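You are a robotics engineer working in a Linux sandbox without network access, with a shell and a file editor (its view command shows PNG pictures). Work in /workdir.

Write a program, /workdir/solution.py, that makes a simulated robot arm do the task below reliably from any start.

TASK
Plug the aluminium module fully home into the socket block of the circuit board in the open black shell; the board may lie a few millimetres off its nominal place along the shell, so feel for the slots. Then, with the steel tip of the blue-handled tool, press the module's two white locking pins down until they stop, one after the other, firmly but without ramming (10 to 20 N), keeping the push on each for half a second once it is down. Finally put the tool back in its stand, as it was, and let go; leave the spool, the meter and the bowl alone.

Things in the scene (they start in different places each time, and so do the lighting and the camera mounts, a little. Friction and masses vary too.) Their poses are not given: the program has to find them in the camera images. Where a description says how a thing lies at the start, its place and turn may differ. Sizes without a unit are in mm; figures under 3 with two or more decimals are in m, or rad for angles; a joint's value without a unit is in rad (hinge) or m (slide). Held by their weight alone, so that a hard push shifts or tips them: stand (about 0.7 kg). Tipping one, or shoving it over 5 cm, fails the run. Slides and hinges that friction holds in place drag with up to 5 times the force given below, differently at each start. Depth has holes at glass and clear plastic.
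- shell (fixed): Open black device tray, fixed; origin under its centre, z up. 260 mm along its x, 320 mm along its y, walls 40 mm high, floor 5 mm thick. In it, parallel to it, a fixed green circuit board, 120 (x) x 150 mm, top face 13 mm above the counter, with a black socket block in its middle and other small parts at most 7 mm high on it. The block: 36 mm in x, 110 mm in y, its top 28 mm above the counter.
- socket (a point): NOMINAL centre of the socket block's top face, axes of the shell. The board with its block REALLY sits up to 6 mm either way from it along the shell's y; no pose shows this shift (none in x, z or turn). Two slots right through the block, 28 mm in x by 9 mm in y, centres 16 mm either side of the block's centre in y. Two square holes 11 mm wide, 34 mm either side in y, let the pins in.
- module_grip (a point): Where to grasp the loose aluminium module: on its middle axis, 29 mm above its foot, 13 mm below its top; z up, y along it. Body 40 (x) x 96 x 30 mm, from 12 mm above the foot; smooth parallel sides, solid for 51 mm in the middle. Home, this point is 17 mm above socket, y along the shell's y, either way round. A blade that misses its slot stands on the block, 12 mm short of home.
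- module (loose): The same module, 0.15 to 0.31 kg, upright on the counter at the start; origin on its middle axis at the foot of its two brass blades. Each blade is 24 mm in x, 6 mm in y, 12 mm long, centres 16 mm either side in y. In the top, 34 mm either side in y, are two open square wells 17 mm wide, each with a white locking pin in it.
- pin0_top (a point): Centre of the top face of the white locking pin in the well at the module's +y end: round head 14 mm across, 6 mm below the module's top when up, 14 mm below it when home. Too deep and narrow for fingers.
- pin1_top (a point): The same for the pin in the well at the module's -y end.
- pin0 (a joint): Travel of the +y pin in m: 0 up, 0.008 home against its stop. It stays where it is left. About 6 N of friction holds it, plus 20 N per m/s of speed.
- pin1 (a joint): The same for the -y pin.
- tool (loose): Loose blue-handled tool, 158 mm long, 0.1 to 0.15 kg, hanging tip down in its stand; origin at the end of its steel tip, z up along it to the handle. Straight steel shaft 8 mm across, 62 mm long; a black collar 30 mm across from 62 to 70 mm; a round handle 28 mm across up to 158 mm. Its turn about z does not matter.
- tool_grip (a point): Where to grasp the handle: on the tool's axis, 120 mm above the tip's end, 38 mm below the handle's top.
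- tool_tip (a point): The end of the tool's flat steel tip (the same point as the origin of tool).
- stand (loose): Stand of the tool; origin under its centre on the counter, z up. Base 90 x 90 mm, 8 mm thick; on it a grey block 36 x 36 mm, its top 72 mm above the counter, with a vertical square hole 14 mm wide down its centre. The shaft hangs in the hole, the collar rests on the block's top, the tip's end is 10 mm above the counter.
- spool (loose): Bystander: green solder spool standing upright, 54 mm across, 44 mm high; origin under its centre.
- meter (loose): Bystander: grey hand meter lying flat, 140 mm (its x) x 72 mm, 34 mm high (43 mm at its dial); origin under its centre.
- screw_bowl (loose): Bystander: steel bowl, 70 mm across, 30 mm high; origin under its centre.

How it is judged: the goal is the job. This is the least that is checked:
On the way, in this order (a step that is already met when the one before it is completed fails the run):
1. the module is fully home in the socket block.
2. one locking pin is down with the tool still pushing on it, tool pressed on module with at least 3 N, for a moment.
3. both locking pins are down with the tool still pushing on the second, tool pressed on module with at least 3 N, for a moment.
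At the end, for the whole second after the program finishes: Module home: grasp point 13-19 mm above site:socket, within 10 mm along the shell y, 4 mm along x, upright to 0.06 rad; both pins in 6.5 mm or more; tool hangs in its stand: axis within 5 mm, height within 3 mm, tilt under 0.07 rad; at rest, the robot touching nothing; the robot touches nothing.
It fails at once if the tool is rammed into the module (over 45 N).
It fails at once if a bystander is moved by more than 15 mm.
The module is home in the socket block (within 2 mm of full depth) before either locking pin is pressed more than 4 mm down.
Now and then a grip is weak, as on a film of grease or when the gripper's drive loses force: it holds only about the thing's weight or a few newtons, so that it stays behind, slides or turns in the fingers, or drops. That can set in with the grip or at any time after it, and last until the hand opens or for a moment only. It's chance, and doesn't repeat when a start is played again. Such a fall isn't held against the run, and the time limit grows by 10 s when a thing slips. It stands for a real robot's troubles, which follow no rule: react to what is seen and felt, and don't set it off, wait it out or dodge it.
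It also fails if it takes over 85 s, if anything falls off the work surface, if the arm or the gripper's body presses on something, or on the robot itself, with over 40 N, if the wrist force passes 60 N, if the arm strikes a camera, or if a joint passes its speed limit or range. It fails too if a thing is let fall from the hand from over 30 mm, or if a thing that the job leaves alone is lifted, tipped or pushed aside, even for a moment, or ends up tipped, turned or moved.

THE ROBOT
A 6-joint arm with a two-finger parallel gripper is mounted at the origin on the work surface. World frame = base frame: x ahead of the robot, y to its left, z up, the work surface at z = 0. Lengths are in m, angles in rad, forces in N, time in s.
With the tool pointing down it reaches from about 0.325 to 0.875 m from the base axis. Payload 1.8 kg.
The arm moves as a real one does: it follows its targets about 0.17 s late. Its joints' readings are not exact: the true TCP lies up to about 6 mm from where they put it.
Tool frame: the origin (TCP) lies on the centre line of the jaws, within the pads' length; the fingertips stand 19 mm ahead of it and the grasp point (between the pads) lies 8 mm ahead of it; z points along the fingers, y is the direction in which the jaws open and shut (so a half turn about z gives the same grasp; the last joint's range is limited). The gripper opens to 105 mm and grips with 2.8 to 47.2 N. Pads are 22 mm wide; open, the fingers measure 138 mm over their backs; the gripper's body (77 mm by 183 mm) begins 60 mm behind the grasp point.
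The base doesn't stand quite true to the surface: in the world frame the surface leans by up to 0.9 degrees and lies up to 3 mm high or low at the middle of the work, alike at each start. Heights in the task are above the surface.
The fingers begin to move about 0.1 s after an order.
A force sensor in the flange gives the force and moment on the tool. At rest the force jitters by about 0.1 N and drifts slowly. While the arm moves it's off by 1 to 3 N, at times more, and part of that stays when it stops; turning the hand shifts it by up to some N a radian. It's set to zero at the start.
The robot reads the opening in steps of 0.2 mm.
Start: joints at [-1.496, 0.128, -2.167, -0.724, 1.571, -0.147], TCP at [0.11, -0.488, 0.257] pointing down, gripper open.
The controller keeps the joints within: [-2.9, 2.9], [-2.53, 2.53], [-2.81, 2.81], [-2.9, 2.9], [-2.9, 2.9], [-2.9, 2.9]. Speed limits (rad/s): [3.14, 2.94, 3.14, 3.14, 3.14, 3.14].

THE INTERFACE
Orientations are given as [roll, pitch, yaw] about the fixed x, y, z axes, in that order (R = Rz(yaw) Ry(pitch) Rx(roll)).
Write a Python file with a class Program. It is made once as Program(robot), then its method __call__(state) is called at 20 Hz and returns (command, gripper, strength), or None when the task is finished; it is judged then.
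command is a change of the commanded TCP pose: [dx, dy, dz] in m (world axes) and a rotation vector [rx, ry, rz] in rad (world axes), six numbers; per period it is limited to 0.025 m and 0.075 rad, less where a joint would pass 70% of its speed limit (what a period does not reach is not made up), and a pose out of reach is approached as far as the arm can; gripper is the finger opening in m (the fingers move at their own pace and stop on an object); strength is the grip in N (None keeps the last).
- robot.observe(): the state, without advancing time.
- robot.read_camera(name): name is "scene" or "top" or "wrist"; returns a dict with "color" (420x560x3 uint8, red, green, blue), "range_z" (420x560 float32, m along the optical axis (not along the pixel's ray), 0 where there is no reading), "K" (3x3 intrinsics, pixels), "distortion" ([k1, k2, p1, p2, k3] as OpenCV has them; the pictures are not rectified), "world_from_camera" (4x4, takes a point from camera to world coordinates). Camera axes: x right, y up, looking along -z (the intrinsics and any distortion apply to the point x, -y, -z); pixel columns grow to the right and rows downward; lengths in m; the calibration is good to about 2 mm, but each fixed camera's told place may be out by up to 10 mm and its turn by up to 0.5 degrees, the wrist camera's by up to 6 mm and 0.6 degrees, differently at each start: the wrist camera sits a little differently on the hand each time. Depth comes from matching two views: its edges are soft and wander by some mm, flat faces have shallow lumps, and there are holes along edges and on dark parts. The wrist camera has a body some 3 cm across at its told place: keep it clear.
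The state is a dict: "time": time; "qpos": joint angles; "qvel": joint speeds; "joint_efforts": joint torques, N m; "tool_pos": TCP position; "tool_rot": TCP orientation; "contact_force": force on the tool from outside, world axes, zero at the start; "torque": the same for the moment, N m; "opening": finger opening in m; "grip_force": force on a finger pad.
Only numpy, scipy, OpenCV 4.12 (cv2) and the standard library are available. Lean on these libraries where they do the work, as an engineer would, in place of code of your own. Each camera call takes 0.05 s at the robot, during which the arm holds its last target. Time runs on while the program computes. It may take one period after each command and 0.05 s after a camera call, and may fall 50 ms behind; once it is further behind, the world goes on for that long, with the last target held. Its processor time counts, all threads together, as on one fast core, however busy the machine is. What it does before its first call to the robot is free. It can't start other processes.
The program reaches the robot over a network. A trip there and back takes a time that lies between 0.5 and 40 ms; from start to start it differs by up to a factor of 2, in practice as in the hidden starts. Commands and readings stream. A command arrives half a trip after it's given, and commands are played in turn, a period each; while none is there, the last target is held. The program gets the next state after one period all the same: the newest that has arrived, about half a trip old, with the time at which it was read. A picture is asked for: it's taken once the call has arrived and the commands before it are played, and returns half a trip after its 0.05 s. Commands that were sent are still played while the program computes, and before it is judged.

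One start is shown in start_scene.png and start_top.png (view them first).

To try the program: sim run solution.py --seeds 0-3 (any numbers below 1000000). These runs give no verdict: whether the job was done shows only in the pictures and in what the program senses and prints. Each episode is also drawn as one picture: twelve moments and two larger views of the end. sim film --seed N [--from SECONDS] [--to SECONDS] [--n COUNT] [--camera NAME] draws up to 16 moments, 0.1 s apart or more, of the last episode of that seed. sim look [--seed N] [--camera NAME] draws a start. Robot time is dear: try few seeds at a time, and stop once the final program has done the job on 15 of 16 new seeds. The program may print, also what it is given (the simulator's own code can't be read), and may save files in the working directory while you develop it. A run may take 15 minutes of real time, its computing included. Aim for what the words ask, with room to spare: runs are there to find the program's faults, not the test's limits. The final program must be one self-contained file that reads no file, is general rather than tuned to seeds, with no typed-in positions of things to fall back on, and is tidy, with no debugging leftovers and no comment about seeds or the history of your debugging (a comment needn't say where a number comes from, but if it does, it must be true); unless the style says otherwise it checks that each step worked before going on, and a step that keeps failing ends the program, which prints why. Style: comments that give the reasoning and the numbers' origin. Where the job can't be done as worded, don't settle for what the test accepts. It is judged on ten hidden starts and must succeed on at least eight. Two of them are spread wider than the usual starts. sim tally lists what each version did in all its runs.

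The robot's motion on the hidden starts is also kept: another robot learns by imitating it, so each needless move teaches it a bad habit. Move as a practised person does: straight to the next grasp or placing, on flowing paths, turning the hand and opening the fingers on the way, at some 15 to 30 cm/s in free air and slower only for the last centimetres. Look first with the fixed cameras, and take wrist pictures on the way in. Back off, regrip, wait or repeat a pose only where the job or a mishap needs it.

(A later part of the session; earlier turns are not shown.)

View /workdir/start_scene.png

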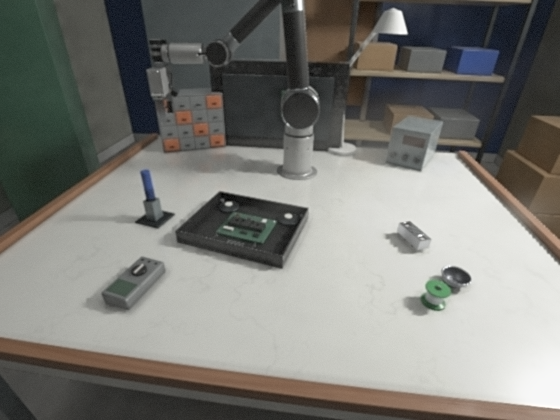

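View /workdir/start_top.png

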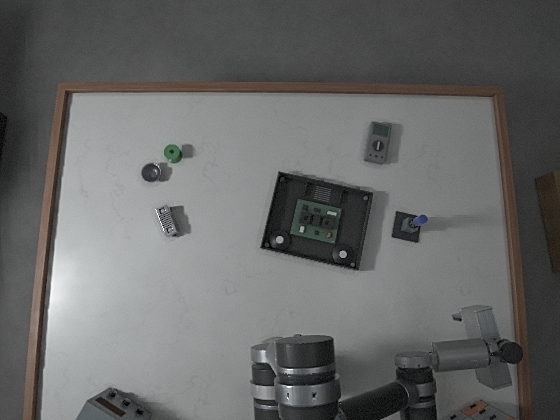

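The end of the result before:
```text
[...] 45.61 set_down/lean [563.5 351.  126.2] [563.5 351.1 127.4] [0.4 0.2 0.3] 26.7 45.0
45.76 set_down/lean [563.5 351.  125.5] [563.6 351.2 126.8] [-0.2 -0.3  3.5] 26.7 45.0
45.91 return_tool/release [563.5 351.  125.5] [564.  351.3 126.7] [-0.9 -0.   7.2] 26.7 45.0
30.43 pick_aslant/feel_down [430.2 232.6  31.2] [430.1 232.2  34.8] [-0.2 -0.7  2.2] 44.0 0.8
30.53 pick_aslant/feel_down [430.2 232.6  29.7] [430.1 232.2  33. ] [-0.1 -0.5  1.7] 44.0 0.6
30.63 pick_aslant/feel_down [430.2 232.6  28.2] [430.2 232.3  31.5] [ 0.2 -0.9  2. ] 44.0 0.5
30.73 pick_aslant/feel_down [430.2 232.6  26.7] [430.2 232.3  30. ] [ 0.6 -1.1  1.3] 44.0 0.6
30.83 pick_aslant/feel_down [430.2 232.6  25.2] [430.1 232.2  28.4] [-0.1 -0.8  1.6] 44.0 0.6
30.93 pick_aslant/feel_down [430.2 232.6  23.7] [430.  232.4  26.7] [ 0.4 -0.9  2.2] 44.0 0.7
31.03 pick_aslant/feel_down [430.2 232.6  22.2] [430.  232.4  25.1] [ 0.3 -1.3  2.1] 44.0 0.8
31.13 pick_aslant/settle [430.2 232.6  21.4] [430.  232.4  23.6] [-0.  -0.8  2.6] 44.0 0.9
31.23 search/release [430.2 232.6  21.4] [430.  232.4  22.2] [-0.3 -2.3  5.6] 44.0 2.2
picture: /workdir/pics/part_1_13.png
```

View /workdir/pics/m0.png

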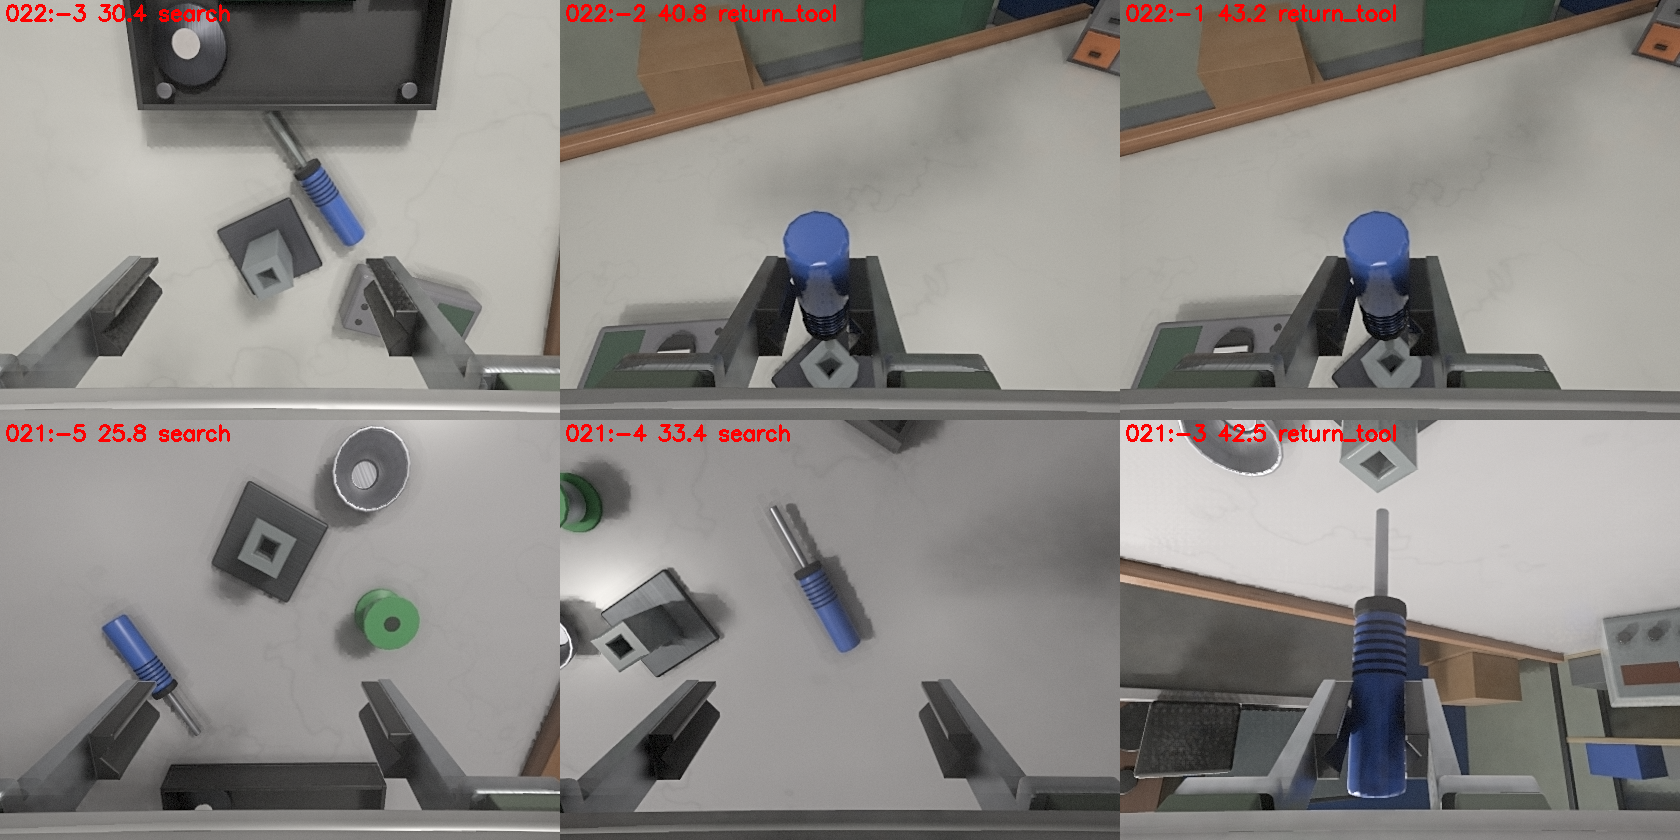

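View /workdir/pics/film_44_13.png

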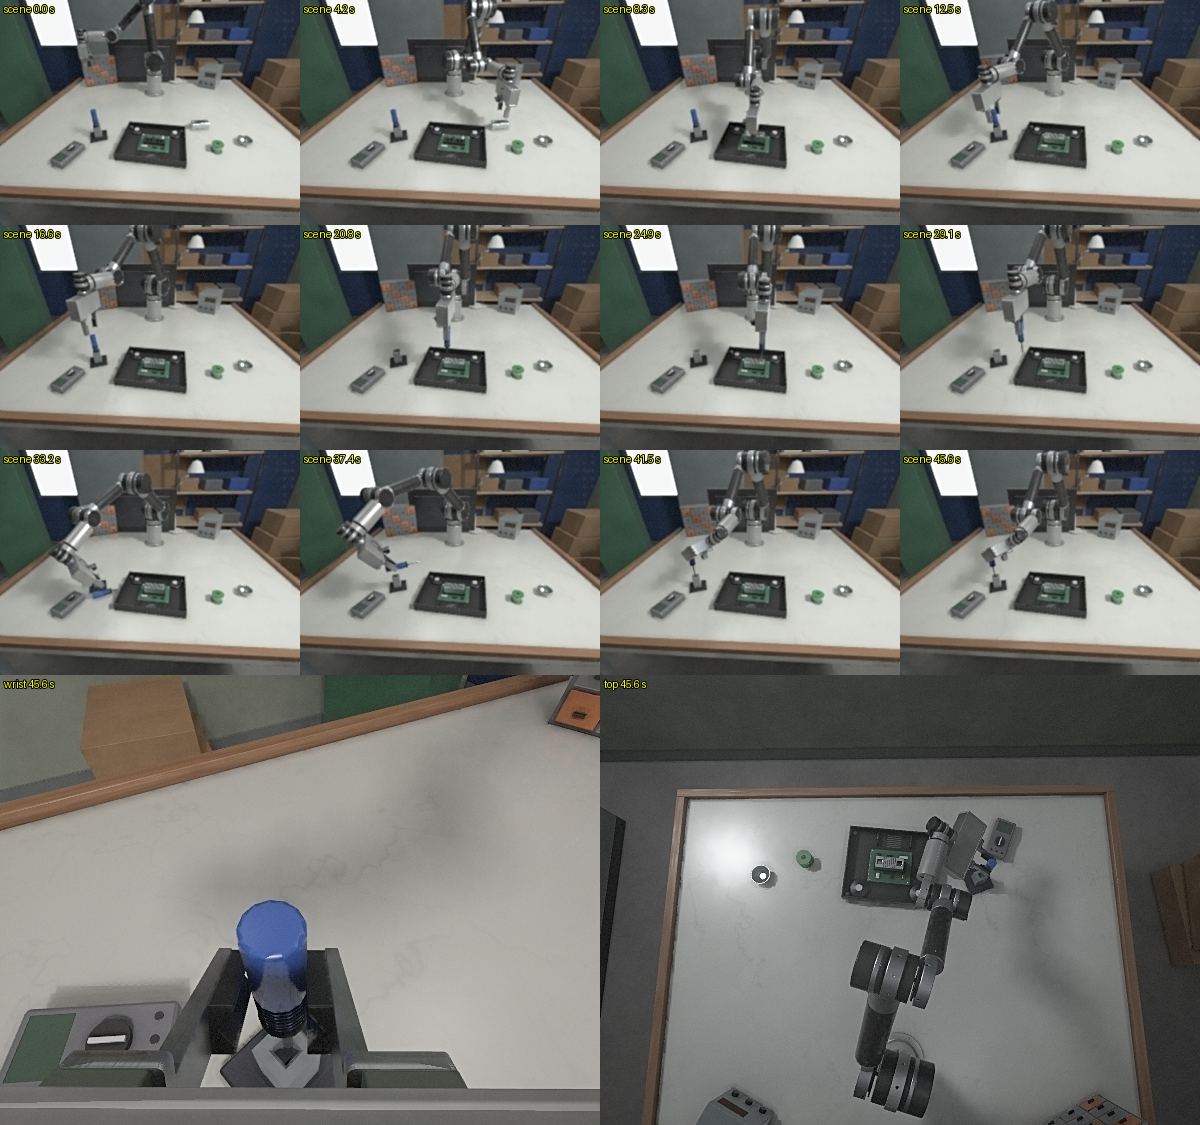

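```bash
cd /workdir; python3 - <<'E'
import sys;sys.path.insert(0,'dev');from ed import Ed
e=Ed()
e.rep('PLATE_WIDTH, PLATE_TOP, STAND_TOP = 90 * MM, 8 * MM, 72 * MM\n','PLATE_WIDTH, PLATE_TOP = 90 * MM, 8 * MM\nPOST_WIDTH, HOLE_WIDTH, STAND_TOP = 36 * MM, 14 * MM, 72 * MM\n')
e.between('def stencil(','def match(','''def box(length, width, at=0.0):
    """Test for a rectangle about the origin or, with `at`, for two that far to either side."""
    return lambda x, y: (abs(abs(x) - at) < length / 2) & (abs(y) < width / 2)


def stencil(size, face=None, holes=None, rim=6 * MM):
    """+1 on a face (by default a rectangle), -1 in its holes and on a rim round it; 1 mm grid."""
    x, y = plan_grid(np.asarray(size) / 2 + rim, MM / 4)
    inside = (face or box(*size))(x, y) & (True if holes is None else ~holes(x, y))
    return cv2.GaussianBlur(np.where(inside, 1, -1).astype(np.float32), (0, 0), 2)[::4, ::4].copy()


MODULE_STENCIL = stencil(MODULE_SIZE, holes=box(WELL_WIDTH, WELL_WIDTH, WELL_AT))
SIDE_STENCIL = stencil([MODULE_SIZE[0], BODY])
BOARD_STENCIL = stencil(BOARD_SIZE, rim=10 * MM)
PLATE_STENCIL = stencil([PLATE_WIDTH] * 2)
POST_STENCIL = stencil([POST_WIDTH] * 2, holes=box(HOLE_WIDTH, HOLE_WIDTH))
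HANDLE_STENCIL = stencil([2 * HANDLE_RADIUS] * 2, lambda x, y: np.hypot(x, y) < HANDLE_RADIUS)


''')
e.between('def find_stand','def find_held_tool','''def find_stand(view, guess, turns=np.arange(-2, 3) * 0.04):
    """The mouth of the stand's hole near `guess`, or None. An upright tool hides most of the
    hole, so this goes by the base plate, of which about half stays in sight."""
    plate = guess @ frame(z=PLATE_TOP - STAND_TOP)
    pose, fit = match_face(view, plate, PLATE_STENCIL, 15 * MM, turns, PLATE_TOP / 2)
    return pose @ frame(z=STAND_TOP - PLATE_TOP) if fit > 0.25 else None


def find_mouth(view, guess, slack=30 * MM):
    """The same for a slanted hand, which sees the top of the stand's post but not its plate."""
    points = view.cloud(guess)[view.valid]
    heights = points[(abs(points) < [slack, slack, 8 * MM]).all(1), 2]
    if len(heights) < 150:
        return None
    pose, fit = match_face(view, guess @ frame(z=commonest(heights)), POST_STENCIL, slack,
                           np.arange(-5, 6) * 0.08)
    return pose if fit > 0.35 else None


''')
e.between('    counts, edges = np.histogram','    return pose if fit > 0.5 else None\n\n\ndef find_stand','''    pose, fit = match_face(view, guess @ frame(z=commonest(heights)), HANDLE_STENCIL, slack)
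''')
e.rep('''def bounding_box''','''def commonest(heights):
    """The height of a level face among those of its walls and of what is near it."""
    counts, edges = np.histogram(heights, np.arange(heights.min(), heights.max() + 2 * MM, 1.5 * MM))
    return np.median(heights[abs(heights - edges[counts.argmax()] - 0.75 * MM) < 2 * MM])


def bounding_box''')
e.rep('''        touching = np.linalg.norm(self.forces[-1]) > BUMP / 2
        while any(s.end - self.clock > leave for s in self.strokes):
            yield from self.step()
            if np.linalg.norm(self.forces[-1]) > BUMP and not touching:''','''        while any(s.end - self.clock > leave for s in self.strokes):
            yield from self.step()
            backing_off = self.goal[2] > self.z + 5 * MM
            if np.linalg.norm(self.forces[-1]) > BUMP and not backing_off:''')
e.rep('''        self.opening = 0.0
        for _ in range(25):''','''        self.opening = 0.0
        yield from self.wait(0.2)           # the fingers start 0.1 s after the order
        for _ in range(20):''')
e.rep('''        self.forces.append(np.array(state["contact_force"]))
''','''        self.forces.append(np.array(state["contact_force"]))
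        self.grips.append(state["grip_force"])
''')
e.rep('''        self.forces, self.tare = deque(maxlen=5), np.zeros(3)
''','''        self.forces, self.grips, self.tare = deque(maxlen=5), deque(maxlen=3), np.zeros(3)
''')
e.rep('''    def zero_force''','''    @property
    def weak_grip(self):
        return max(self.grips) < GRIP / 2

    def zero_force''')
e.rep('''        arm.glide_short_of(self.home(), 12 * MM, delay=rise.duration - 0.55)
        yield from arm.run(leave=0.15)
''','''        arm.glide_short_of(self.home(), 12 * MM, delay=rise.duration - 0.55)
        yield from self.test_grip()
        yield from arm.run(leave=0.25)
''')
e.rep('''        arm.glide_short_of(self.home(), 2 * MM, NEAR)
        arm.glide_to(self.home(), CRAWL)
        arm.zero_force()
        arm.dive(self.home()[2, 3] + BLADE + 4 * MM)
''','''        arm.glide_short_of(self.home(), 3 * MM, NEAR)
        arm.zero_force()
        arm.dive(self.home()[2, 3] + BLADE + 5 * MM)
        # In dim light that picture is smeared by up to 3 mm, so take another at low speed.
        yield from arm.wait(0.45)
        self.sight_socket()
        arm.glide_to(self.home(), CRAWL)
''')
e.rep("CRAWL = (0.004, 0.45)           # spreads a glide's last 2 mm over the second that a dive takes","CRAWL = (0.012, 0.35)           # for the last 3 mm before the slots, without overshoot")
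e.rep('''    def feel_for_slots''','''    def test_grip(self):
        """Watch the grip while the module is still over its place; if weak, put it back."""
        arm = self.arm
        start = arm.hand
        while arm.strokes and np.linalg.norm(arm.hand[:2, 3] - start[:2, 3]) < 10 * MM:
            yield from arm.step()
            if arm.weak_grip:
                arm.halt()
                arm.glide_to(start, NEAR)
                arm.dive(start[2, 3] + 25 * MM)     # it may have slid down by that much
                yield from arm.wait(LAG)
                arm.zero_force()
                yield from arm.set_down(start[2, 3])
                yield from arm.release(MODULE_SIZE[1] + CLEAR_OPENING)
                raise Mishap("the grip is weak")
            if np.linalg.norm(arm.goal[:2] - start[:2, 3]) < 30 * MM:
                return

    def feel_for_slots''')
e.between('        The slots leave 3 mm of play','        raise Mishap("the slots were','''        A still picture says where to start. The slots leave 3 mm of play along the block and
        4 mm across it, so the sweeps lie 3 mm apart; the last covers the 6 mm that the board may
        be off. The joints stick under load, so the slide is steered by the arm's reading, and
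        the push is only ever added to.
        """
        arm = self.arm
        self.report("The blades stand on the block; feeling for the slots.")
        yield from arm.wait(LAG)
        self.sight_socket()
        for spot in ((0, 0), (3, 0), (-3, 0), (-3, 3), (3, 3), (3, -3), (-3, -3), (-7, 0), (7, 0)):
            place = self.home()[:2, 3] + self.board[:2, :2] @ spot * MM
            for _ in range(round(3 / PERIOD)):
                if arm.z < mouth - 3 * MM:
                    arm.goal[:2] = arm.hand[:2, 3]
                    return
                way = place - arm.hand[:2, 3]
                if arm.force[2] > 0.75 * TOUCH:
                    if np.linalg.norm(way) < MM or np.linalg.norm(arm.force[:2]) > BUMP:
                        break
                    arm.goal[:2] += way / np.linalg.norm(way) * 0.007 * PERIOD
                yield from arm.lean(max(2 * TOUCH, arm.force[2]))
''')
e.between('    def roll_module','        # The hand\'s body and camera','''    def roll_module(self, face, pose):
        """Take the toppled module by its ends and set it down a quarter turn further upright."""
        arm = self.arm
        # The grasp point has to stay some 20 mm above the ground for the fingertips' corners.
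        depth, height = (18 * MM, BLADE + BODY / 2) if face == "side" else (10 * MM, MODULE_SIZE[1] / 2)
        if face == "bottom" and pose[:2, 1] @ pose[:2, 3] > 0:
            pose = pose @ frame(yaw=np.pi)      # either side may go up: lean towards the base
        to_body = frame(z=-depth) @ frame(yaw=-np.pi / 2, pitch=-np.pi / 2)

        def measure(view):
            found = find_fallen_module(view, self.board)
            if found is not None and found[0] == face and found[1][:3, 1] @ pose[:3, 1] > 0.9:
                return found[1] @ to_body
            return None

        # Leaning more than 55 degrees to set it down, the hand's body would meet the counter.
        held = yield from self.pick_aslant(pose @ to_body, measure, MODULE_SIZE[0], np.radians(55))
''')
e.between('        yield from arm.release(MAX_OPENING)\n        for place','            yield from arm.settle(within=5 * MM)\n            found','''        yield from arm.release(max(arm.opening, arm.state["opening"] + 10 * MM))
        for place, z in places():
            rise = arm.lift_to(z)
            yield from arm.run(leave=min(0.4, rise.duration))
            arm.opening = max(arm.opening, MODULE_SIZE[1] + CLEAR_OPENING)
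            arm.glide_to(self.facing(place))
''')
e.between('    def pick_aslant','    # ---- the tool','''    def pick_aslant(self, body, measure, width, max_slant):
        """Lift a lying thing so that it can be stood upright; returns its pose in the hand.

        `body` is at the grasp, with z the way that is to be up, y across the jaws and x upwards;
        measure(view) finds it anew. The hand leans 20 degrees or more to take the thing, and so
        it has to lean only by the rest of the quarter turn, the slant, to stand it upright.
        """
        arm = self.arm

        def grasp_on(body):
            # Best with the camera ending up on top; below, the last joint's range allows 70 degrees.
            for turn, most in ((np.pi, max_slant), (0, min(max_slant, np.radians(70)))):
                slant = np.clip(np.arccos(body[2, 2]) - np.radians(20), 0, most)
                grasp = body @ frame(pitch=slant) @ frame(z=GRASP_AHEAD, yaw=turn)
                wrist = np.hypot(*apply(grasp, np.array([0, 0, WRIST]))[:2])
                if abs(twist(grasp)) < MAX_TWIST and grasp[2, 2] > 0.6 and 0.3 < wrist < 0.875:
                    return grasp
            raise Failure("the dropped thing lies where the hand cannot take it")

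        arm.opening = min(width + CLEAR_OPENING / 2, MAX_OPENING)
        glide = arm.glide_to(grasp_on(body))
        arm.lift_to(grasp_on(body)[2, 3] + 90 * MM, delay=glide.duration / 2)
        yield from arm.settle()
        # It may have rolled on, and the arm's error changes as the hand leans.
        if (fresh := measure(arm.look())) is not None:
            body = fresh
        grasp = grasp_on(body)
        arm.glide_to(grasp)
        yield from arm.run(leave=0.3)
        arm.zero_force()
        arm.dive(grasp[2, 3] + 15 * MM)
        if not (yield from arm.feel_down(grasp[2, 3], 1.5 * TOUCH)) and arm.z > grasp[2, 3] + 7 * MM:
            raise Mishap("something is in the fingers' way")
        yield from arm.grasp(width)
        # The jaws have centred it and turned it square to themselves.
        x, _, z = (inv(arm.hand) @ body)[:3, 3]
        up = arm.hand[:3, :3].T @ body[:3, 2]
        arm.lift_to(ABOVE_TOOL + 15 * MM, NEAR)
        yield from arm.run(leave=0.4)
        return frame(x, 0, z, pitch=np.arctan2(up[0], up[2]))

    def sideways(self, pose, held):
        """Turn `pose` so that the hand, with `held` upright, leans 60 degrees off the way to the
        base. Straight to the base the wrist comes too near it; at 90 degrees its axes line up."""
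        x, y, z = pose[:3, 3]
        turn = np.radians(60 if held[2, 0] < 0 else 120)
        return frame(x, y, z, np.arctan2(y, x) + np.copysign(turn, twist(frame(*self.arm.goal))))

''')
e.between('        expected = self.tip[2, 3]','    def sight_tip','''        expected = self.tip[2, 3]
        if not self.sight_tip(arm.look()) or self.tip[2, 3] < expected - 5 * MM or arm.weak_grip:
            arm.halt()
            yield from self.hang_tool(slow_for=20 * MM)     # it may be sliding still
            raise Mishap("the grip on the tool is weak")

''')
e.between('    def return_tool','    def check_tool','''    def return_tool(self):
        arm = self.arm
        glide = arm.glide_to(self.over_stand())
        arm.lift_to(self.over_stand()[2, 3] + 18 * MM, NEAR, glide.duration if self.aslant else 0)
        if self.aslant:
            yield from arm.settle()
            stand = find_mouth(arm.look(), self.stand)
        else:
            yield from arm.run(leave=0.15)
            view = arm.look()
            stand = find_stand(view, self.stand)
            self.sight_tip(view)
        self.report(f"stand {stand is not None and (stand - self.stand)[:3, 3] / MM}")
        if stand is not None:
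            self.stand = stand
        yield from self.hang_tool()
        self.handle = self.stand @ frame(z=TOOL_TOP - STAND_TOP)
        rise = arm.lift_to(ABOVE_TOOL, NEAR)
        if self.aslant:
            arm.glide_to(self.facing(self.handle), delay=rise.duration)

    @property
    def aslant(self):
        """Whether the tool is held as it was picked up after a fall."""
        return self.tip[2, 2] < np.cos(0.3)

    def over_stand(self):
        """The hand's pose with the tip in the mouth of the stand's hole."""
        return self.tip_on(self.sideways(self.stand, self.tip) if self.aslant else self.facing(self.stand))

    def hang_tool(self, slow_for=3 * MM):
        """Lower the tool into the stand until its collar rests, and let go."""
        arm = self.arm
        mouth = self.over_stand()
        top, seat = mouth[2, 3], mouth[2, 3] - SHAFT
        arm.glide_to(mouth, NEAR)
        arm.zero_force()
        arm.dive(top + 4 * MM)
        if not (yield from arm.enter(top)):
            raise Mishap("the tip missed the stand's hole")
        arm.dive(seat + slow_for)
        yield from arm.set_down(seat)
        if arm.z > seat + slow_for + 2 * MM:
            raise Mishap("the tool sticks in the stand")
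        yield from arm.release(2 * HANDLE_RADIUS + CLEAR_OPENING)

''')
e.between('    def use_tool','    def facing','''    def use_tool(self):
        if self.pins_left and not self.arm.held_width:
            yield from self.pick_tool()
        for count, end in enumerate(self.pins_left.copy()):
            yield from self.press_pin(end, arriving=count == 0)
        if self.arm.held_width:
            yield from self.return_tool()
        yield from self.check_tool()

''')
e.s=e.s[:e.s.index('    def recover_tool')]+'''    def recover_tool(self):
        """End with the tool held upright and clear of everything, or hanging in its stand."""
        arm = self.arm
        if arm.held_width:
            arm.draw_out(self.tip_on(self.stand)[2, 3] + 18 * MM)
            yield from arm.run()
        else:
            # The grasp point stays 4 mm above a lying tool's axis, for the fingertips' corners.
            grip = frame(4 * MM, 0, TOOL_LENGTH - TOOL_GRIP)

            def fallen(view):
                tip = find_fallen_tool(view)
                return None if tip is None else tip @ grip

            def anywhere(view):
                handle = find_handle(view, self.handle)
                if handle is not None:
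                    return "in its stand", handle
                body = fallen(view)
                return None if body is None else ("fallen", body)

            where, pose = yield from self.search(anywhere, ABOVE_TOOL, Survey.fallen_tool, "tool")
            if where == "in its stand":
                self.handle = pose
                return
            self.report("The tool has fallen; taking it back to its stand.")
            held = yield from self.pick_aslant(pose, fallen, 2 * HANDLE_RADIUS, np.radians(85))
            # Seen from a hand that is turned about, the grasp point is on the axis's other side.
            side = 1 if arm.hand[:3, 0] @ pose[:3, 0] > 0 else -1
            self.tip = held @ frame(-side * grip[0, 3], 0, -grip[2, 3])
        if self.aslant:
            yield from self.return_tool()
'''
e.rep('TRIES = 4','TRIES = 5')
e.save()
E
sed -i 's/i.e.//' dev/inj.py; grep -n "side = 1" solution.py
```

```text
1397:            side = 1 if arm.hand[:3, 0] @ pose[:3, 0] > 0 else -1
```

```bash
cd /workdir; python3 - <<'E'
import sys;sys.path.insert(0,'dev');from ed import Ed
e=Ed()
e.between('            # Seen from a hand that','        if self.aslant:\n            yield from self.return_tool()','''            self.tip = held @ inv(grip)
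''')
e.rep('''            # The grasp point stays 4 mm above a lying tool's axis, for the fingertips' corners.
            grip = frame(4 * MM, 0, TOOL_LENGTH - TOOL_GRIP)''','''            grip = frame(z=TOOL_LENGTH - TOOL_GRIP)''')
e.rep('''                grasp = body @ frame(pitch=slant) @''','''                # 4 mm above the middle, the fingertips' corners clear the ground even at the tool.
                grasp = body @ frame(x=4 * MM, pitch=slant) @''')
e.rep('''        # The grasp point has to stay some 20 mm above the ground for the fingertips' corners.
        depth, height = (18 * MM, BLADE + BODY / 2) if face == "side" else (10 * MM, MODULE_SIZE[1] / 2)
''','''        # The body's middle: how far below the face it is now, and how high it will stand.
        half_width = MODULE_SIZE[1] / 2
        depth, height = (half_width, BLADE + BODY / 2) if face == "side" else (BODY / 2, half_width)
''')
e.rep("`body` is at the grasp, with","`body` is in its middle, with")
e.save()
E
wc solution.py; grep -n "^def \|^class \|    def " solution.py | awk '{print $2,$3}' | sort | uniq -d
echo "drop press_pin 0.3" > dev/fault.txt; sim run dev/inj.py --seeds 11-12 ; echo "drop return_tool 0.2" > dev/fault.txt; sim run dev/inj.py --seeds 13
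```

```text
 1399  8542 65850 solution.py
def __init__(self,
def moved(p):
seed 11: stopped at 35.26 s: the arm or the gripper's body pressed on something with over 40 N (gripper body/arm wrist3 on tool_c0) (35.26 s, 0.14 s of it while the program computed)
  peaks (forces smoothed over 0.04 s; joint_speed as a share of its limit): {'wrist_N': 42.12, 'joint_speed': 0.49}
  printed:
      8.1 s  seated [-0.2669 -0.3777 -0.7842] [-0.0057 -0.0117]
     15.2 s  Mishap in the work with the tool: it slipped out of the fingers.
     16.4 s  The tool has fallen; taking it back to its stand.
     28.7 s  stand [-0.304  -2.6661 -1.4024]
     35.2 s  Mishap in the work with the tool: the hand ran into something.
seed 12: stopped at 20.32 s: the force at the wrist passed 60 N (20.32 s, 0.19 s of it while the program computed)
  peaks (forces smoothed over 0.04 s; joint_speed as a share of its limit): {'wrist_N': 63.18, 'joint_speed': 0.69}
  printed:
      8.6 s  seated [ 0.3107 -0.4126  0.3152] [-0.0028  0.0129]
     14.9 s  Mishap in the work with the tool: it slipped out of the fingers.
     15.9 s  The tool has fallen; taking it back to its stand.
     20.2 s  Mishap in the work with the tool: something is in the fingers' way.
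seed 11 drawn, picture: /workdir/pics/film_46_11.png
seed 12 drawn, picture: /workdir/pics/film_46_12.png
2 run
seed 13: ran (51.28 s, 0.11 s of it while the program computed)
  peaks (forces smoothed over 0.04 s; joint_speed as a share of its limit): {'wrist_N': 17.33, 'joint_speed': 0.66}
  printed:
     10.2 s  seated [ 0.3634 -1.5859  0.3455] [-0.0076  0.0056]
     17.0 s  Mishap in the work with the tool: the grip on the tool is weak.
     25.2 s  Pin down: drag 8.8 N, held with 14.2 N, peak 14.7 N. 0.2
     29.3 s  Pin down: drag 12.2 N, held with 15.6 N, peak 16.0 N. 0.3
     31.2 s  Mishap in the work with the tool: it slipped out of the fingers.
     32.2 s  The tool has fallen; taking it back to its stand.
     43.7 s  stand False
     44.9 s  Mishap in the work with the tool: the tool sticks in the stand.
     46.3 s  stand False
     47.4 s  Mishap in the work with the tool: the tool sticks in the stand.
     48.8 s  stand False
     50.0 s  Mishap in the work with the tool: the tool sticks in the stand.
    Stopped: the work with the tool failed 5 times.
    WEAK 18 [(13.53, 19, 27.1), (13.58, 10, 27.5), (13.63, 9, 27.5), (13.68, 9, 27.5)] (31.17, 0, 22.5)
    /workdir/data/r023_3697.pkl cpu [0.2  0.08 0.06 0.05 0.04 0.04]
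seed 13 drawn, picture: /workdir/pics/film_47_13.png
1 run
```

```bash
cd /workdir; sim film --seed 11 --from 31.5 --to 35.2 --n 8 --camera scene; sim film --seed 12 --from 16.5 --to 20.3 --n 8 --camera wrist; python3 dev/m2.py 023:-5 023:-4 023:-3 023:-1;python3 dev/p.py 023 43.6 45.2 3
```

View /workdir/pics/m0.png

View /workdir/pics/film_46_11.png

View /workdir/pics/film_46_12.png

```text
picture: /workdir/pics/part_2_11.png
picture: /workdir/pics/part_3_12.png
43.62 return_tool/settle [ 596.3 -272.5  210.4] [ 595.8 -273.9  214. ] [-0.8  2.4 -5.4] 26.9 45.0
43.84 enter/feel_down [ 596.3 -272.5  208.2] [ 596.2 -272.6  210.5] [-0.2 -0.1  0.3] 26.9 45.0
43.99 enter/feel_down [ 596.3 -272.5  200.9] [ 596.4 -272.5  210.8] [-0.6 -0.4 -0.1] 26.9 45.0
44.14 enter/feel_down [ 596.3 -272.5  196.5] [ 596.5 -272.5  206. ] [-0.4 -0.4  0.8] 26.9 45.0
44.29 enter/feel_down [ 596.3 -272.5  194.2] [ 596.3 -272.3  198.1] [-0.8 -0.3  0.3] 26.9 45.0
44.44 enter/feel_down [ 596.3 -272.5  192. ] [ 596.3 -272.3  195. ] [ 0.2 -0.1  0. ] 26.9 45.0
44.59 enter/feel_down [ 596.3 -272.5  189.7] [ 596.4 -272.4  193.7] [ 0.1 -0.1 -0. ] 26.9 45.0
44.74 enter/feel_down [ 596.3 -272.5  187.5] [ 596.4 -272.3  191.3] [ 0.1  0.3 -0.4] 26.9 45.0
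44.89 recover_tool/run [ 596.4 -272.5  186. ] [ 596.2 -272.4  190. ] [-0.6  0.6  4.8] 26.9 45.0
45.04 recover_tool/run [ 598.2 -273.3  188. ] [ 596.  -272.4  187.3] [ 0.6 -0.3 -0.9] 26.9 45.0
45.19 recover_tool/run [ 598.6 -273.5  194.7] [ 596.6 -272.5  187. ] [ 0.3 -0.1 -0. ] 26.9 45.0
```

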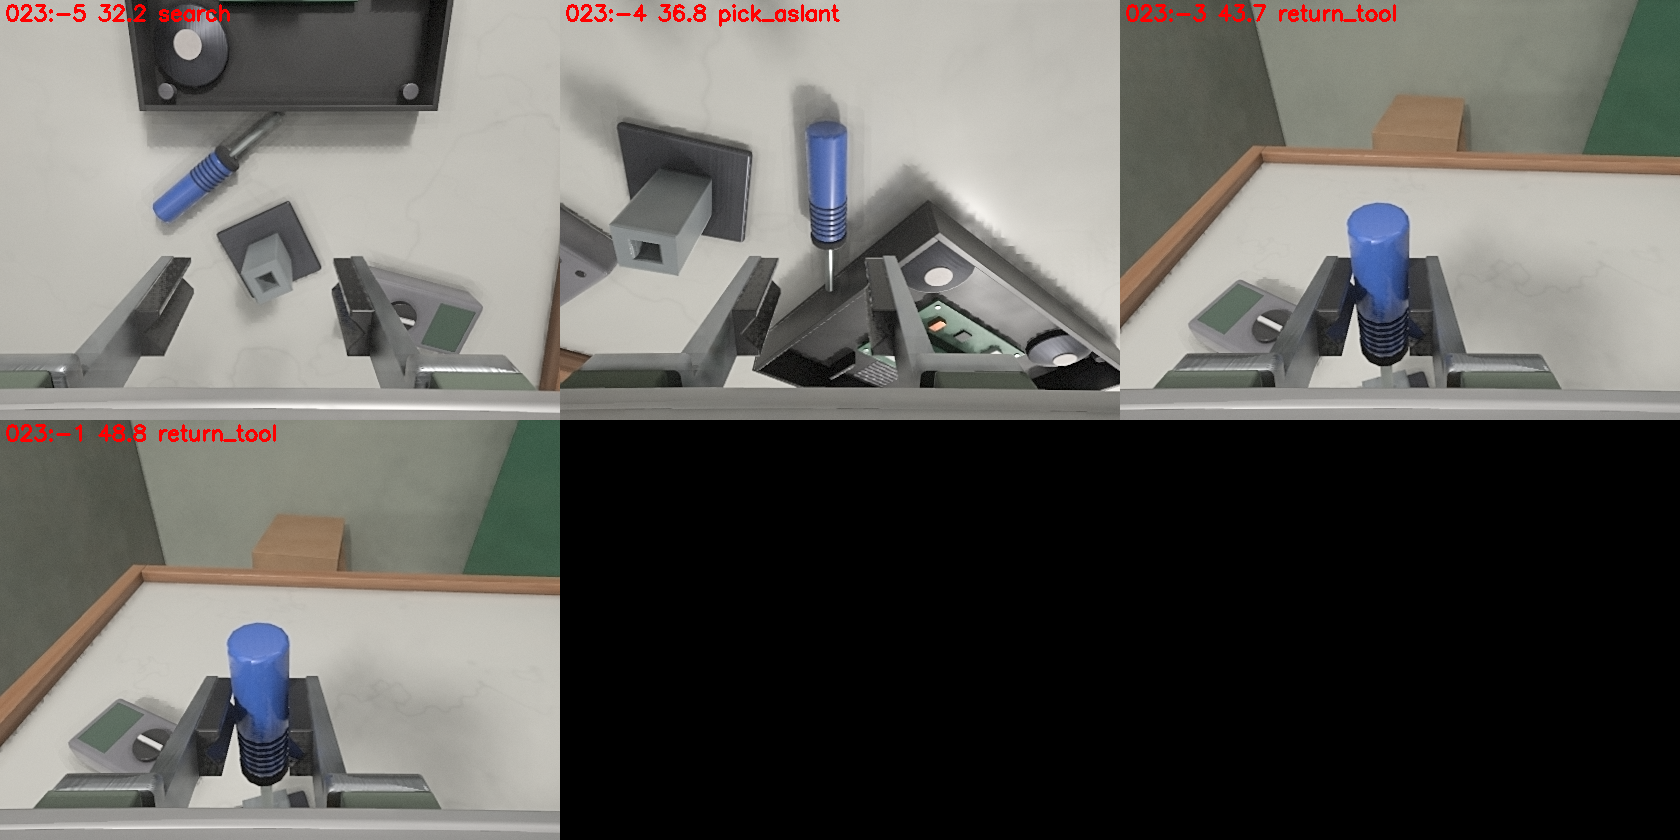

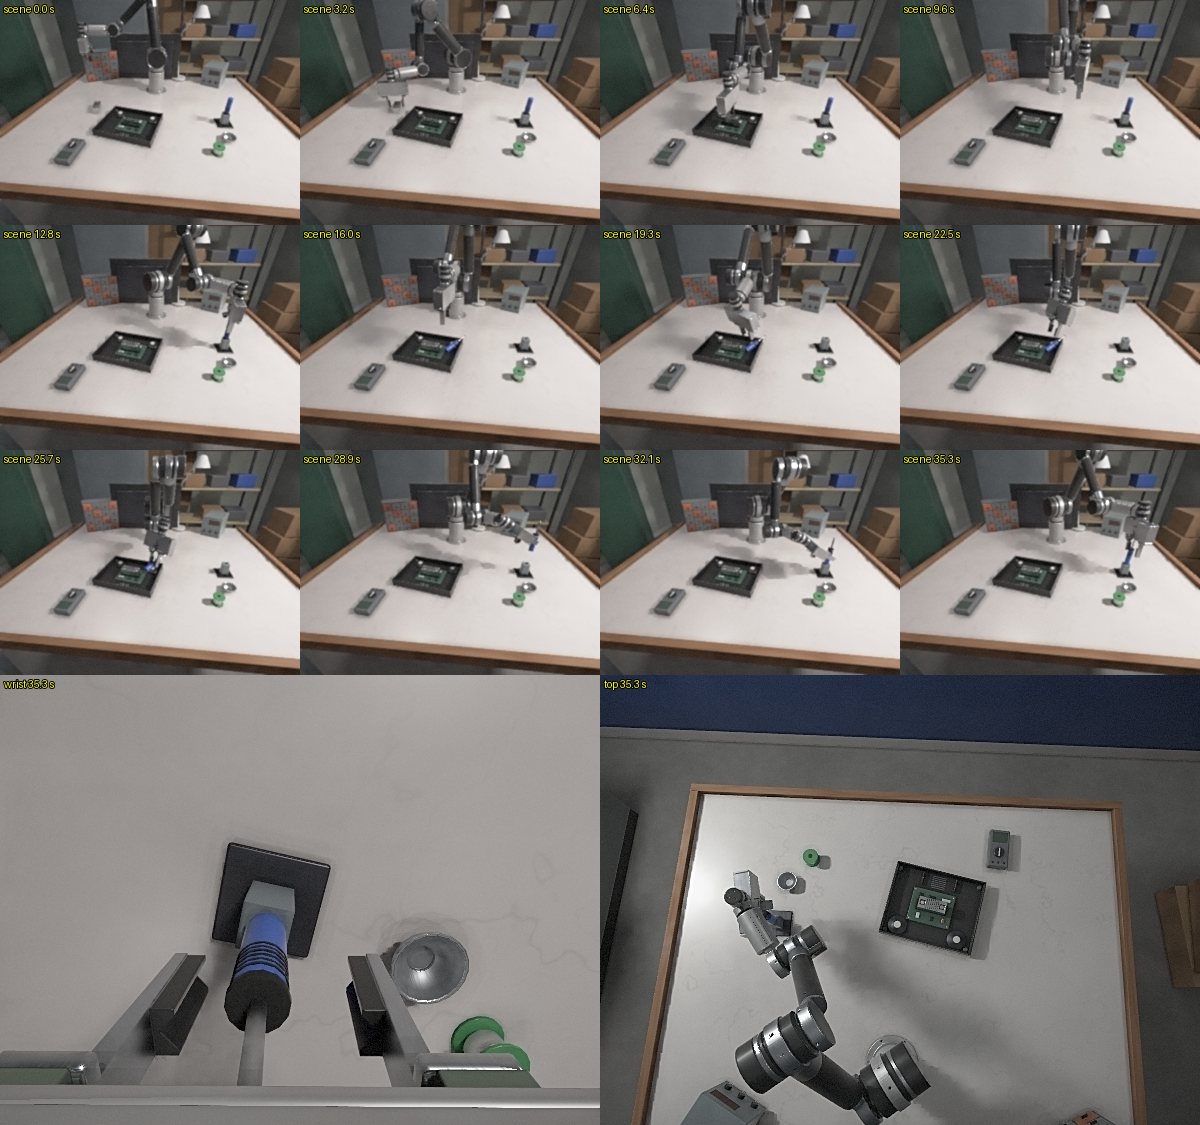

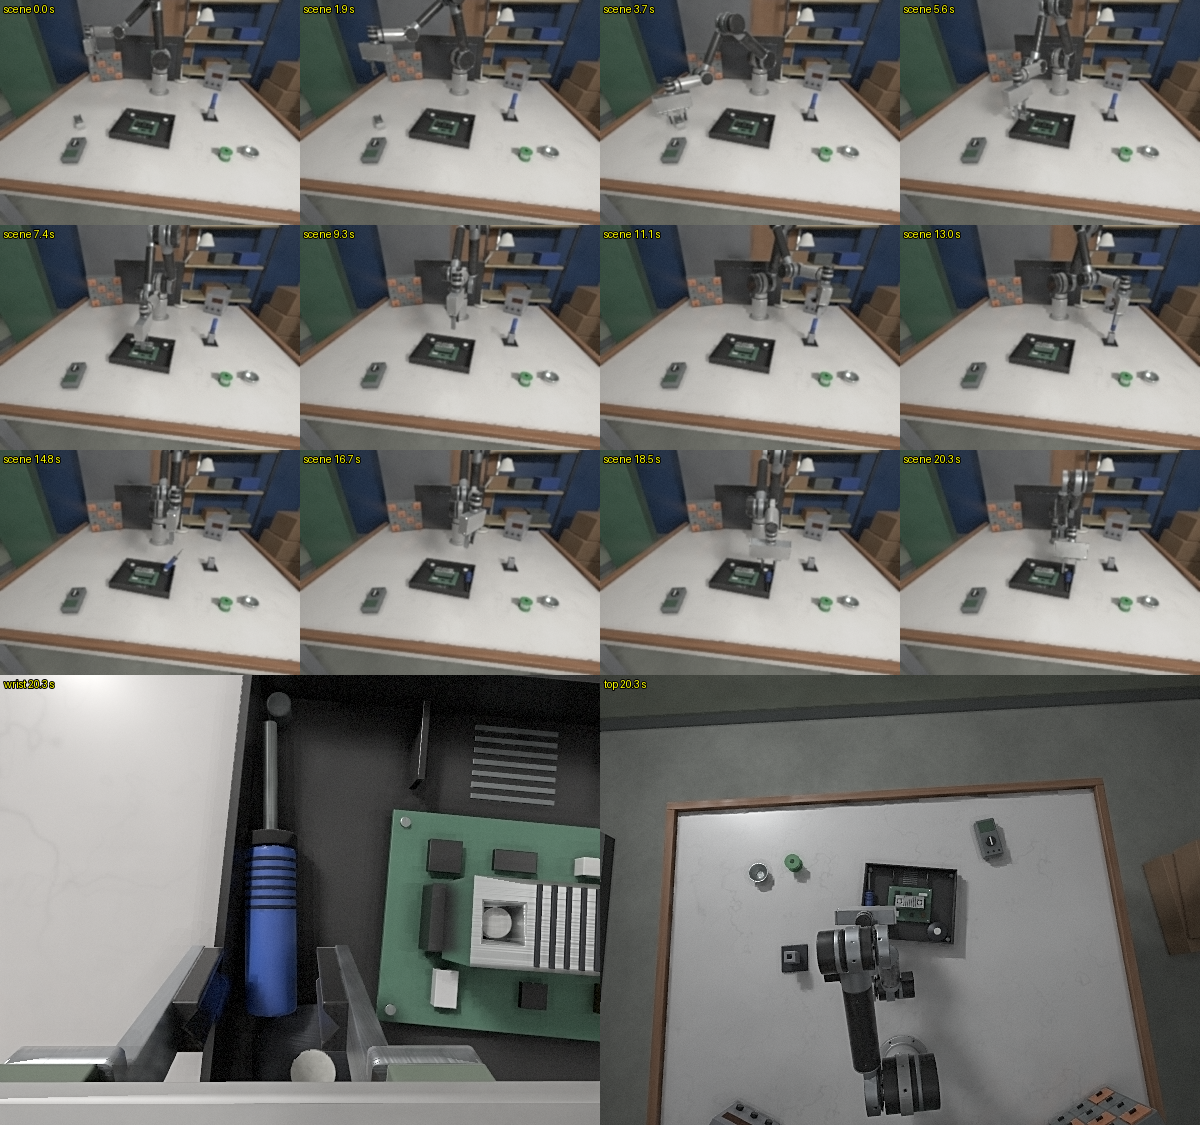

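```bash
cd /workdir; python3 - <<'E'
import sys;sys.path.insert(0,'dev');from ed import Ed
e=Ed()
e.between('    # The shaft is at the end where','    axis = up * pose','''    points = cloud[view.valid]
    x, y, z = apply(inv(pose), points).T
    off_axis = np.hypot(x, y)

    def shaft_seen(end):
        """Millimetres beyond that end of the handle with something on the axis and air round it."""
        def filled(mask):
            return np.histogram(end * z[mask], 20, (60 * MM, 100 * MM))[0] > 1
        ring = (off_axis > SHAFT_RADIUS + 4 * MM) & (off_axis < SHAFT_RADIUS + 6 * MM) & upper
        return 2 * (filled(off_axis < SHAFT_RADIUS + 2 * MM) & ~filled(ring)).sum()

    upper = points[:, 2] > pose[2, 3] + z * pose[2, 2]      # leaves out what the tool lies on
    lead = shaft_seen(-1) - shaft_seen(1)
    if abs(lead) < 10:
        return None
    up = np.sign(lead)
    on_handle = upper & (off_axis < HANDLE_RADIUS + MM) & (abs(z) < 70 * MM) & is_blue[view.valid]
    top = np.percentile(up * z[on_handle], 99)
''')
e.rep('''    blobs, count = ndimage.label(grow(((blue - red) / (blue + 20) > 0.2) & (view.depth > 0.19), 1))''','''    is_blue = ((blue - red) / (blue + 20) > 0.2) & (view.depth > 0.19)
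    blobs, count = ndimage.label(grow(is_blue, 1))''')
e.between('        def grasp_on(body):','        arm.opening = min(width','''        def grasp_on(body):
            grasps = []
            for turn, most in ways:
                slant = np.clip(np.arccos(body[2, 2]) - np.radians(20), 0, np.radians(most))
                # 4 mm above the middle, the fingertips' corners clear the ground even at the tool.
                grasp = body @ frame(x=4 * MM, pitch=slant) @ frame(z=GRASP_AHEAD, yaw=turn)
                wrist = np.hypot(*apply(grasp, np.array([0, 0, WRIST]))[:2])
                if abs(twist(grasp)) < MAX_TWIST and grasp[2, 2] > 0.6 and 0.3 < wrist < 0.875:
                    grasps.append(grasp)
            if not grasps:
                raise Failure("the dropped thing lies where the hand cannot take it")
            # Leaning over 35 degrees, the hand's body comes down to the height of the walls.
            return max(grasps, key=lambda grasp: min(grasp[2, 2], np.cos(np.radians(36))))

''')
e.rep('width, max_slant):','width, ways):')
e.rep('''to stand it upright.
        """''','''to stand it upright.
        `ways` lists, best first, the hand's turn (0 ends with the camera below, pi with it on
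        top) and the greatest slant for it, in degrees.
        """''')
e.rep('MODULE_SIZE[0], np.radians(55))','MODULE_SIZE[0],\n                                           ((np.pi, 55), (0, 55)))')
e.rep('''            held = yield from self.pick_aslant(pose, fallen, 2 * HANDLE_RADIUS, np.radians(85))''','''            # From below the camera sees the stand, but the last joint then allows only 70 degrees.
            held = yield from self.pick_aslant(pose, fallen, 2 * HANDLE_RADIUS, ((0, 70), (np.pi, 85)))''')
e.rep('''        if (fresh := measure(arm.look())) is not None:
''','''        fresh = measure(arm.look())
        if fresh is not None and fresh[:3, 2] @ body[:3, 2] > 0:
''')
e.rep('''            if found is not None and found[0] == face and found[1][:3, 1] @ pose[:3, 1] > 0.9:
                return found[1] @ to_body
            return None
''','''            return found[1] @ to_body if found is not None and found[0] == face else None
''')
e.rep('''        arm.dive(grasp[2, 3] + 15 * MM)
''','''        # A finger may meet a wall, so feel the way from that height on.
        arm.dive(max(grasp[2, 3] + 15 * MM, SHELL_TOP + TIPS_AHEAD + 10 * MM))
''')
e.between('        glide = arm.glide_to(self.over_stand())','            stand = find_mouth','''        if self.aslant:
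            # Stop 4 cm back, where the hole is inside the picture.
            hand = self.over_stand()
            back = 40 * MM * hand[:2, 2] / np.linalg.norm(hand[:2, 2])
            glide = arm.glide_to(frame(*back) @ hand)
            arm.lift_to(hand[2, 3] + 18 * MM, NEAR, glide.duration - 0.3)
            yield from arm.settle()
''')
e.rep('''        else:
            yield from arm.run(leave=0.15)
            view''','''        else:
            arm.glide_to(self.over_stand())
            arm.lift_to(self.over_stand()[2, 3] + 18 * MM, NEAR)
            yield from arm.run(leave=0.15)
            view''')
e.rep('''        arm.glide_to(mouth, NEAR)
        arm.zero_force()''','''        arm.glide_to(mouth, NEAR)
        yield from arm.run(leave=0.4)
        arm.zero_force()''')
e.rep('def find_mouth(view, guess, slack=30 * MM)','def find_mouth(view, guess, slack=40 * MM)')
e.save()
s=open('dev/log.py').read()
s=s.replace("    def setup(s)","""    def report(s,t):
        super().report(t)
        if 'Mishap' in t:s.dump()
    def dump(s):
        import copy
        if not hasattr(s,'fn'):s.fn='/workdir/data/r%03d_%d.pkl'%(len([f for f in os.listdir('/workdir/data') if f.startswith('r')]),os.getpid());print(s.fn)
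        V=[(t,copy.copy(v),d) for t,v,d in s.views]
        for _,v,_ in V:v.rays=None
        pickle.dump((s.log,V,S.View.ray_tables),open(s.fn,'wb'))
    def setup(s)""")
s=s[:s.index("            b=s.board")]+"            s.dump()\n        return c\n"
open('dev/log.py','w').write(s)
E
cat > dev/t3.py <<'E'
from m import *
from solution import *
np.set_printoptions(precision=3,suppress=True,linewidth=200)
for k in sys.argv[1:]:
    for t,v,d in load(k)[1]:
        if 'search' in t or 'aslant' in t:
            p=find_fallen_tool(v);print(k,t,p is not None and (p[:3,3],p[:3,2],v.project(p[:3,3]).round()))
        if 'return' in t:
            p=find_mouth(v,d['stand']);print(k,t,p is not None and (p-d['stand'])[:3,3]*1e3)
E
python3 dev/t3.py 019 020 021 022 023
```

```text
019 15.8 search (array([0.492, 0.176, 0.102]), array([-0.205, -0.774, -0.598]), array([289.,  58.]))
020 23.2 search (array([0.399, 0.087, 0.053]), array([ 0.697, -0.683, -0.219]), array([156., 156.]))
020 30.1 search (array([0.397, 0.09 , 0.054]), array([ 0.69, -0.69, -0.22]), array([268., 339.]))
021 25.8 search (array([0.509, 0.136, 0.012]), array([-0.632,  0.775, -0.013]), array([198., 315.]))
021 33.4 search (array([0.535, 0.189, 0.012]), array([-0.926,  0.377, -0.014]), array([211.,  86.]))
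021 42.5 return_tool [ 3.44  -0.044 -0.171]
022 16.0 search False
022 30.4 search (array([ 0.614, -0.139,  0.014]), array([ 0.476, -0.879, -0.023]), array([268., 111.]))
022 40.8 return_tool [ 1.478 -3.025 -2.954]
022 43.2 return_tool [ 1.545 -3.05  -2.917]
023 18.0 search False
023 32.2 search (array([ 0.623, -0.141,  0.014]), array([-0.832, -0.554, -0.012]), array([279., 113.]))
023 36.8 pick_aslant (array([ 0.623, -0.143,  0.015]), array([-0.835, -0.551, -0.009]), array([269., 288.]))
023 43.7 return_tool False
023 46.3 return_tool False
023 48.8 return_tool False
```

```bash
cd /workdir; echo "drop press_pin 0.3" > dev/fault.txt; sim run dev/inj.py --seeds 11 ; echo "drop return_tool 0.2" > dev/fault.txt; sim run dev/inj.py --seeds 15-16;  echo "drop plug_module 0.13" > dev/fault.txt; sim run dev/inj.py --seeds 17-18
```

```text
seed 11: stopped at 27.56 s: the arm or the gripper's body pressed on something with over 40 N (arm forearm on table_c0) (27.56 s, 0.13 s of it while the program computed)
  peaks (forces smoothed over 0.04 s; joint_speed as a share of its limit): {'wrist_N': 10.64, 'joint_speed': 0.58}
  printed:
      8.1 s  seated [ 0.2553 -0.5357 -0.7743] [-0.0055 -0.0035]
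     15.2 s  Mishap in the work with the tool: it slipped out of the fingers.
    /workdir/data/r024_5659.pkl
     16.3 s  The tool has fallen; taking it back to its stand.
     27.1 s  stand False
seed 11 drawn, picture: /workdir/pics/film_48_11.png
1 run
seed 15: ran (53.21 s, 0.16 s of it while the program computed)
  peaks (forces smoothed over 0.04 s; joint_speed as a share of its limit): {'wrist_N': 16.75, 'joint_speed': 0.43}
  printed:
     10.1 s  seated [ 0.2326 -0.8288  0.8311] [0.0092 0.0001]
     19.3 s  Pin down: drag 8.3 N, held with 14.7 N, peak 14.7 N. -0.2
     23.9 s  Pin down: drag 12.4 N, held with 16.0 N, peak 16.2 N. 0.5
     26.1 s  Mishap in the work with the tool: it slipped out of the fingers.
    /workdir/data/r026_7215.pkl
     27.1 s  The tool has fallen; taking it back to its stand.
     33.8 s  Mishap in the work with the tool: it slipped out of the fingers.
     35.6 s  The tool has fallen; taking it back to its stand.
     45.4 s  stand [ 0.5736  3.5152 -1.1072]
     51.8 s  handle [ 0.8565 -2.3106  1.0611]
     51.8 s  The module is home, both pins are down and the tool is back in its stand.
    WEAK 15 [(25.84, 0, 27.5), (25.89, 0, 33.2), (25.94, 0, 37.0), (25.99, 0, 37.6)] (33.76, 9, 24.3)
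seed 16: ran (47.4 s, 0.15 s of it while the program computed)
  peaks (forces smoothed over 0.04 s; joint_speed as a share of its limit): {'wrist_N': 19.39, 'joint_speed': 0.52}
  printed:
     10.6 s  seated [ 0.1008 -1.4215  0.2196] [-0.0016 -0.0002]
     20.4 s  Pin down: drag 12.4 N, held with 16.8 N, peak 17.1 N. 0.3
     24.1 s  Pin down: drag 9.5 N, held with 15.0 N, peak 16.7 N. 0.6
     26.6 s  Mishap in the work with the tool: it slipped out of the fingers.
    /workdir/data/r025_7217.pkl
     27.7 s  The tool has fallen; taking it back to its stand.
     39.1 s  stand False
     46.0 s  handle [ 0.3195 -2.2676  0.0626]
     46.0 s  The module is home, both pins are down and the tool is back in its stand.
    WEAK 6 [(26.31, 8, 27.1), (26.36, 0, 32.2), (26.41, 0, 36.4), (26.46, 0, 37.6)] (26.56, 0, 25.3)
seed 15 drawn, picture: /workdir/pics/film_50_15.png
seed 16 drawn, picture: /workdir/pics/film_50_16.png
2 run
seed 17: ran (35.4 s, 0.2 s of it while the program computed)
  peaks (forces smoothed over 0.04 s; joint_speed as a share of its limit): {'wrist_N': 18.63, 'joint_speed': 0.38}
  printed:
      5.7 s  Mishap in plugging the module in: it slipped out of the fingers.
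    /workdir/data/r027_10424.pkl
      6.9 s  The module lies top up.
     13.2 s  seated [-0.1293 -0.4279 -0.141 ] [-0.0024 -0.0112]
     23.0 s  Pin down: drag 10.0 N, held with 14.3 N, peak 14.3 N. 0.6
     27.2 s  Pin down: drag 11.8 N, held with 15.5 N, peak 15.8 N. 0.4
     29.7 s  stand [-0.7161  0.0371  0.    ]
     33.9 s  handle [ 0.8783 -0.0099 -0.0801]
     33.9 s  The module is home, both pins are down and the tool is back in its stand.
    WEAK 4 [(5.43, 8, 40.0), (5.48, 0, 45.0), (5.53, 0, 49.4), (5.58, 0, 50.7)] (5.58, 0, 50.7)
seed 18: ran (33.82 s, 0.15 s of it while the program computed)
  peaks (forces smoothed over 0.04 s; joint_speed as a share of its limit): {'wrist_N': 18.32, 'joint_speed': 0.45}
  printed:
      5.7 s  Mishap in plugging the module in: it slipped out of the fingers.
    /workdir/data/r028_10425.pkl
      6.8 s  The module lies top up.
     12.9 s  seated [-0.4053  0.8858  0.3434] [-0.004  -0.0054]
     22.4 s  Pin down: drag 11.5 N, held with 15.4 N, peak 15.4 N. 0.1
     26.1 s  Pin down: drag 12.2 N, held with 16.6 N, peak 16.7 N. -0.3
     28.4 s  stand [-1.0804  0.2954  0.    ]
     32.4 s  handle [0.3202 0.0568 0.0486]
     32.4 s  The module is home, both pins are down and the tool is back in its stand.
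    WEAK 4 [(5.44, 0, 41.2), (5.49, 0, 47.0), (5.54, 0, 50.0), (5.67, 0, 39.8)] (5.67, 0, 39.8)
seed 17 drawn, picture: /workdir/pics/film_52_17.png
seed 18 drawn, picture: /workdir/pics/film_52_18.png
2 run
```

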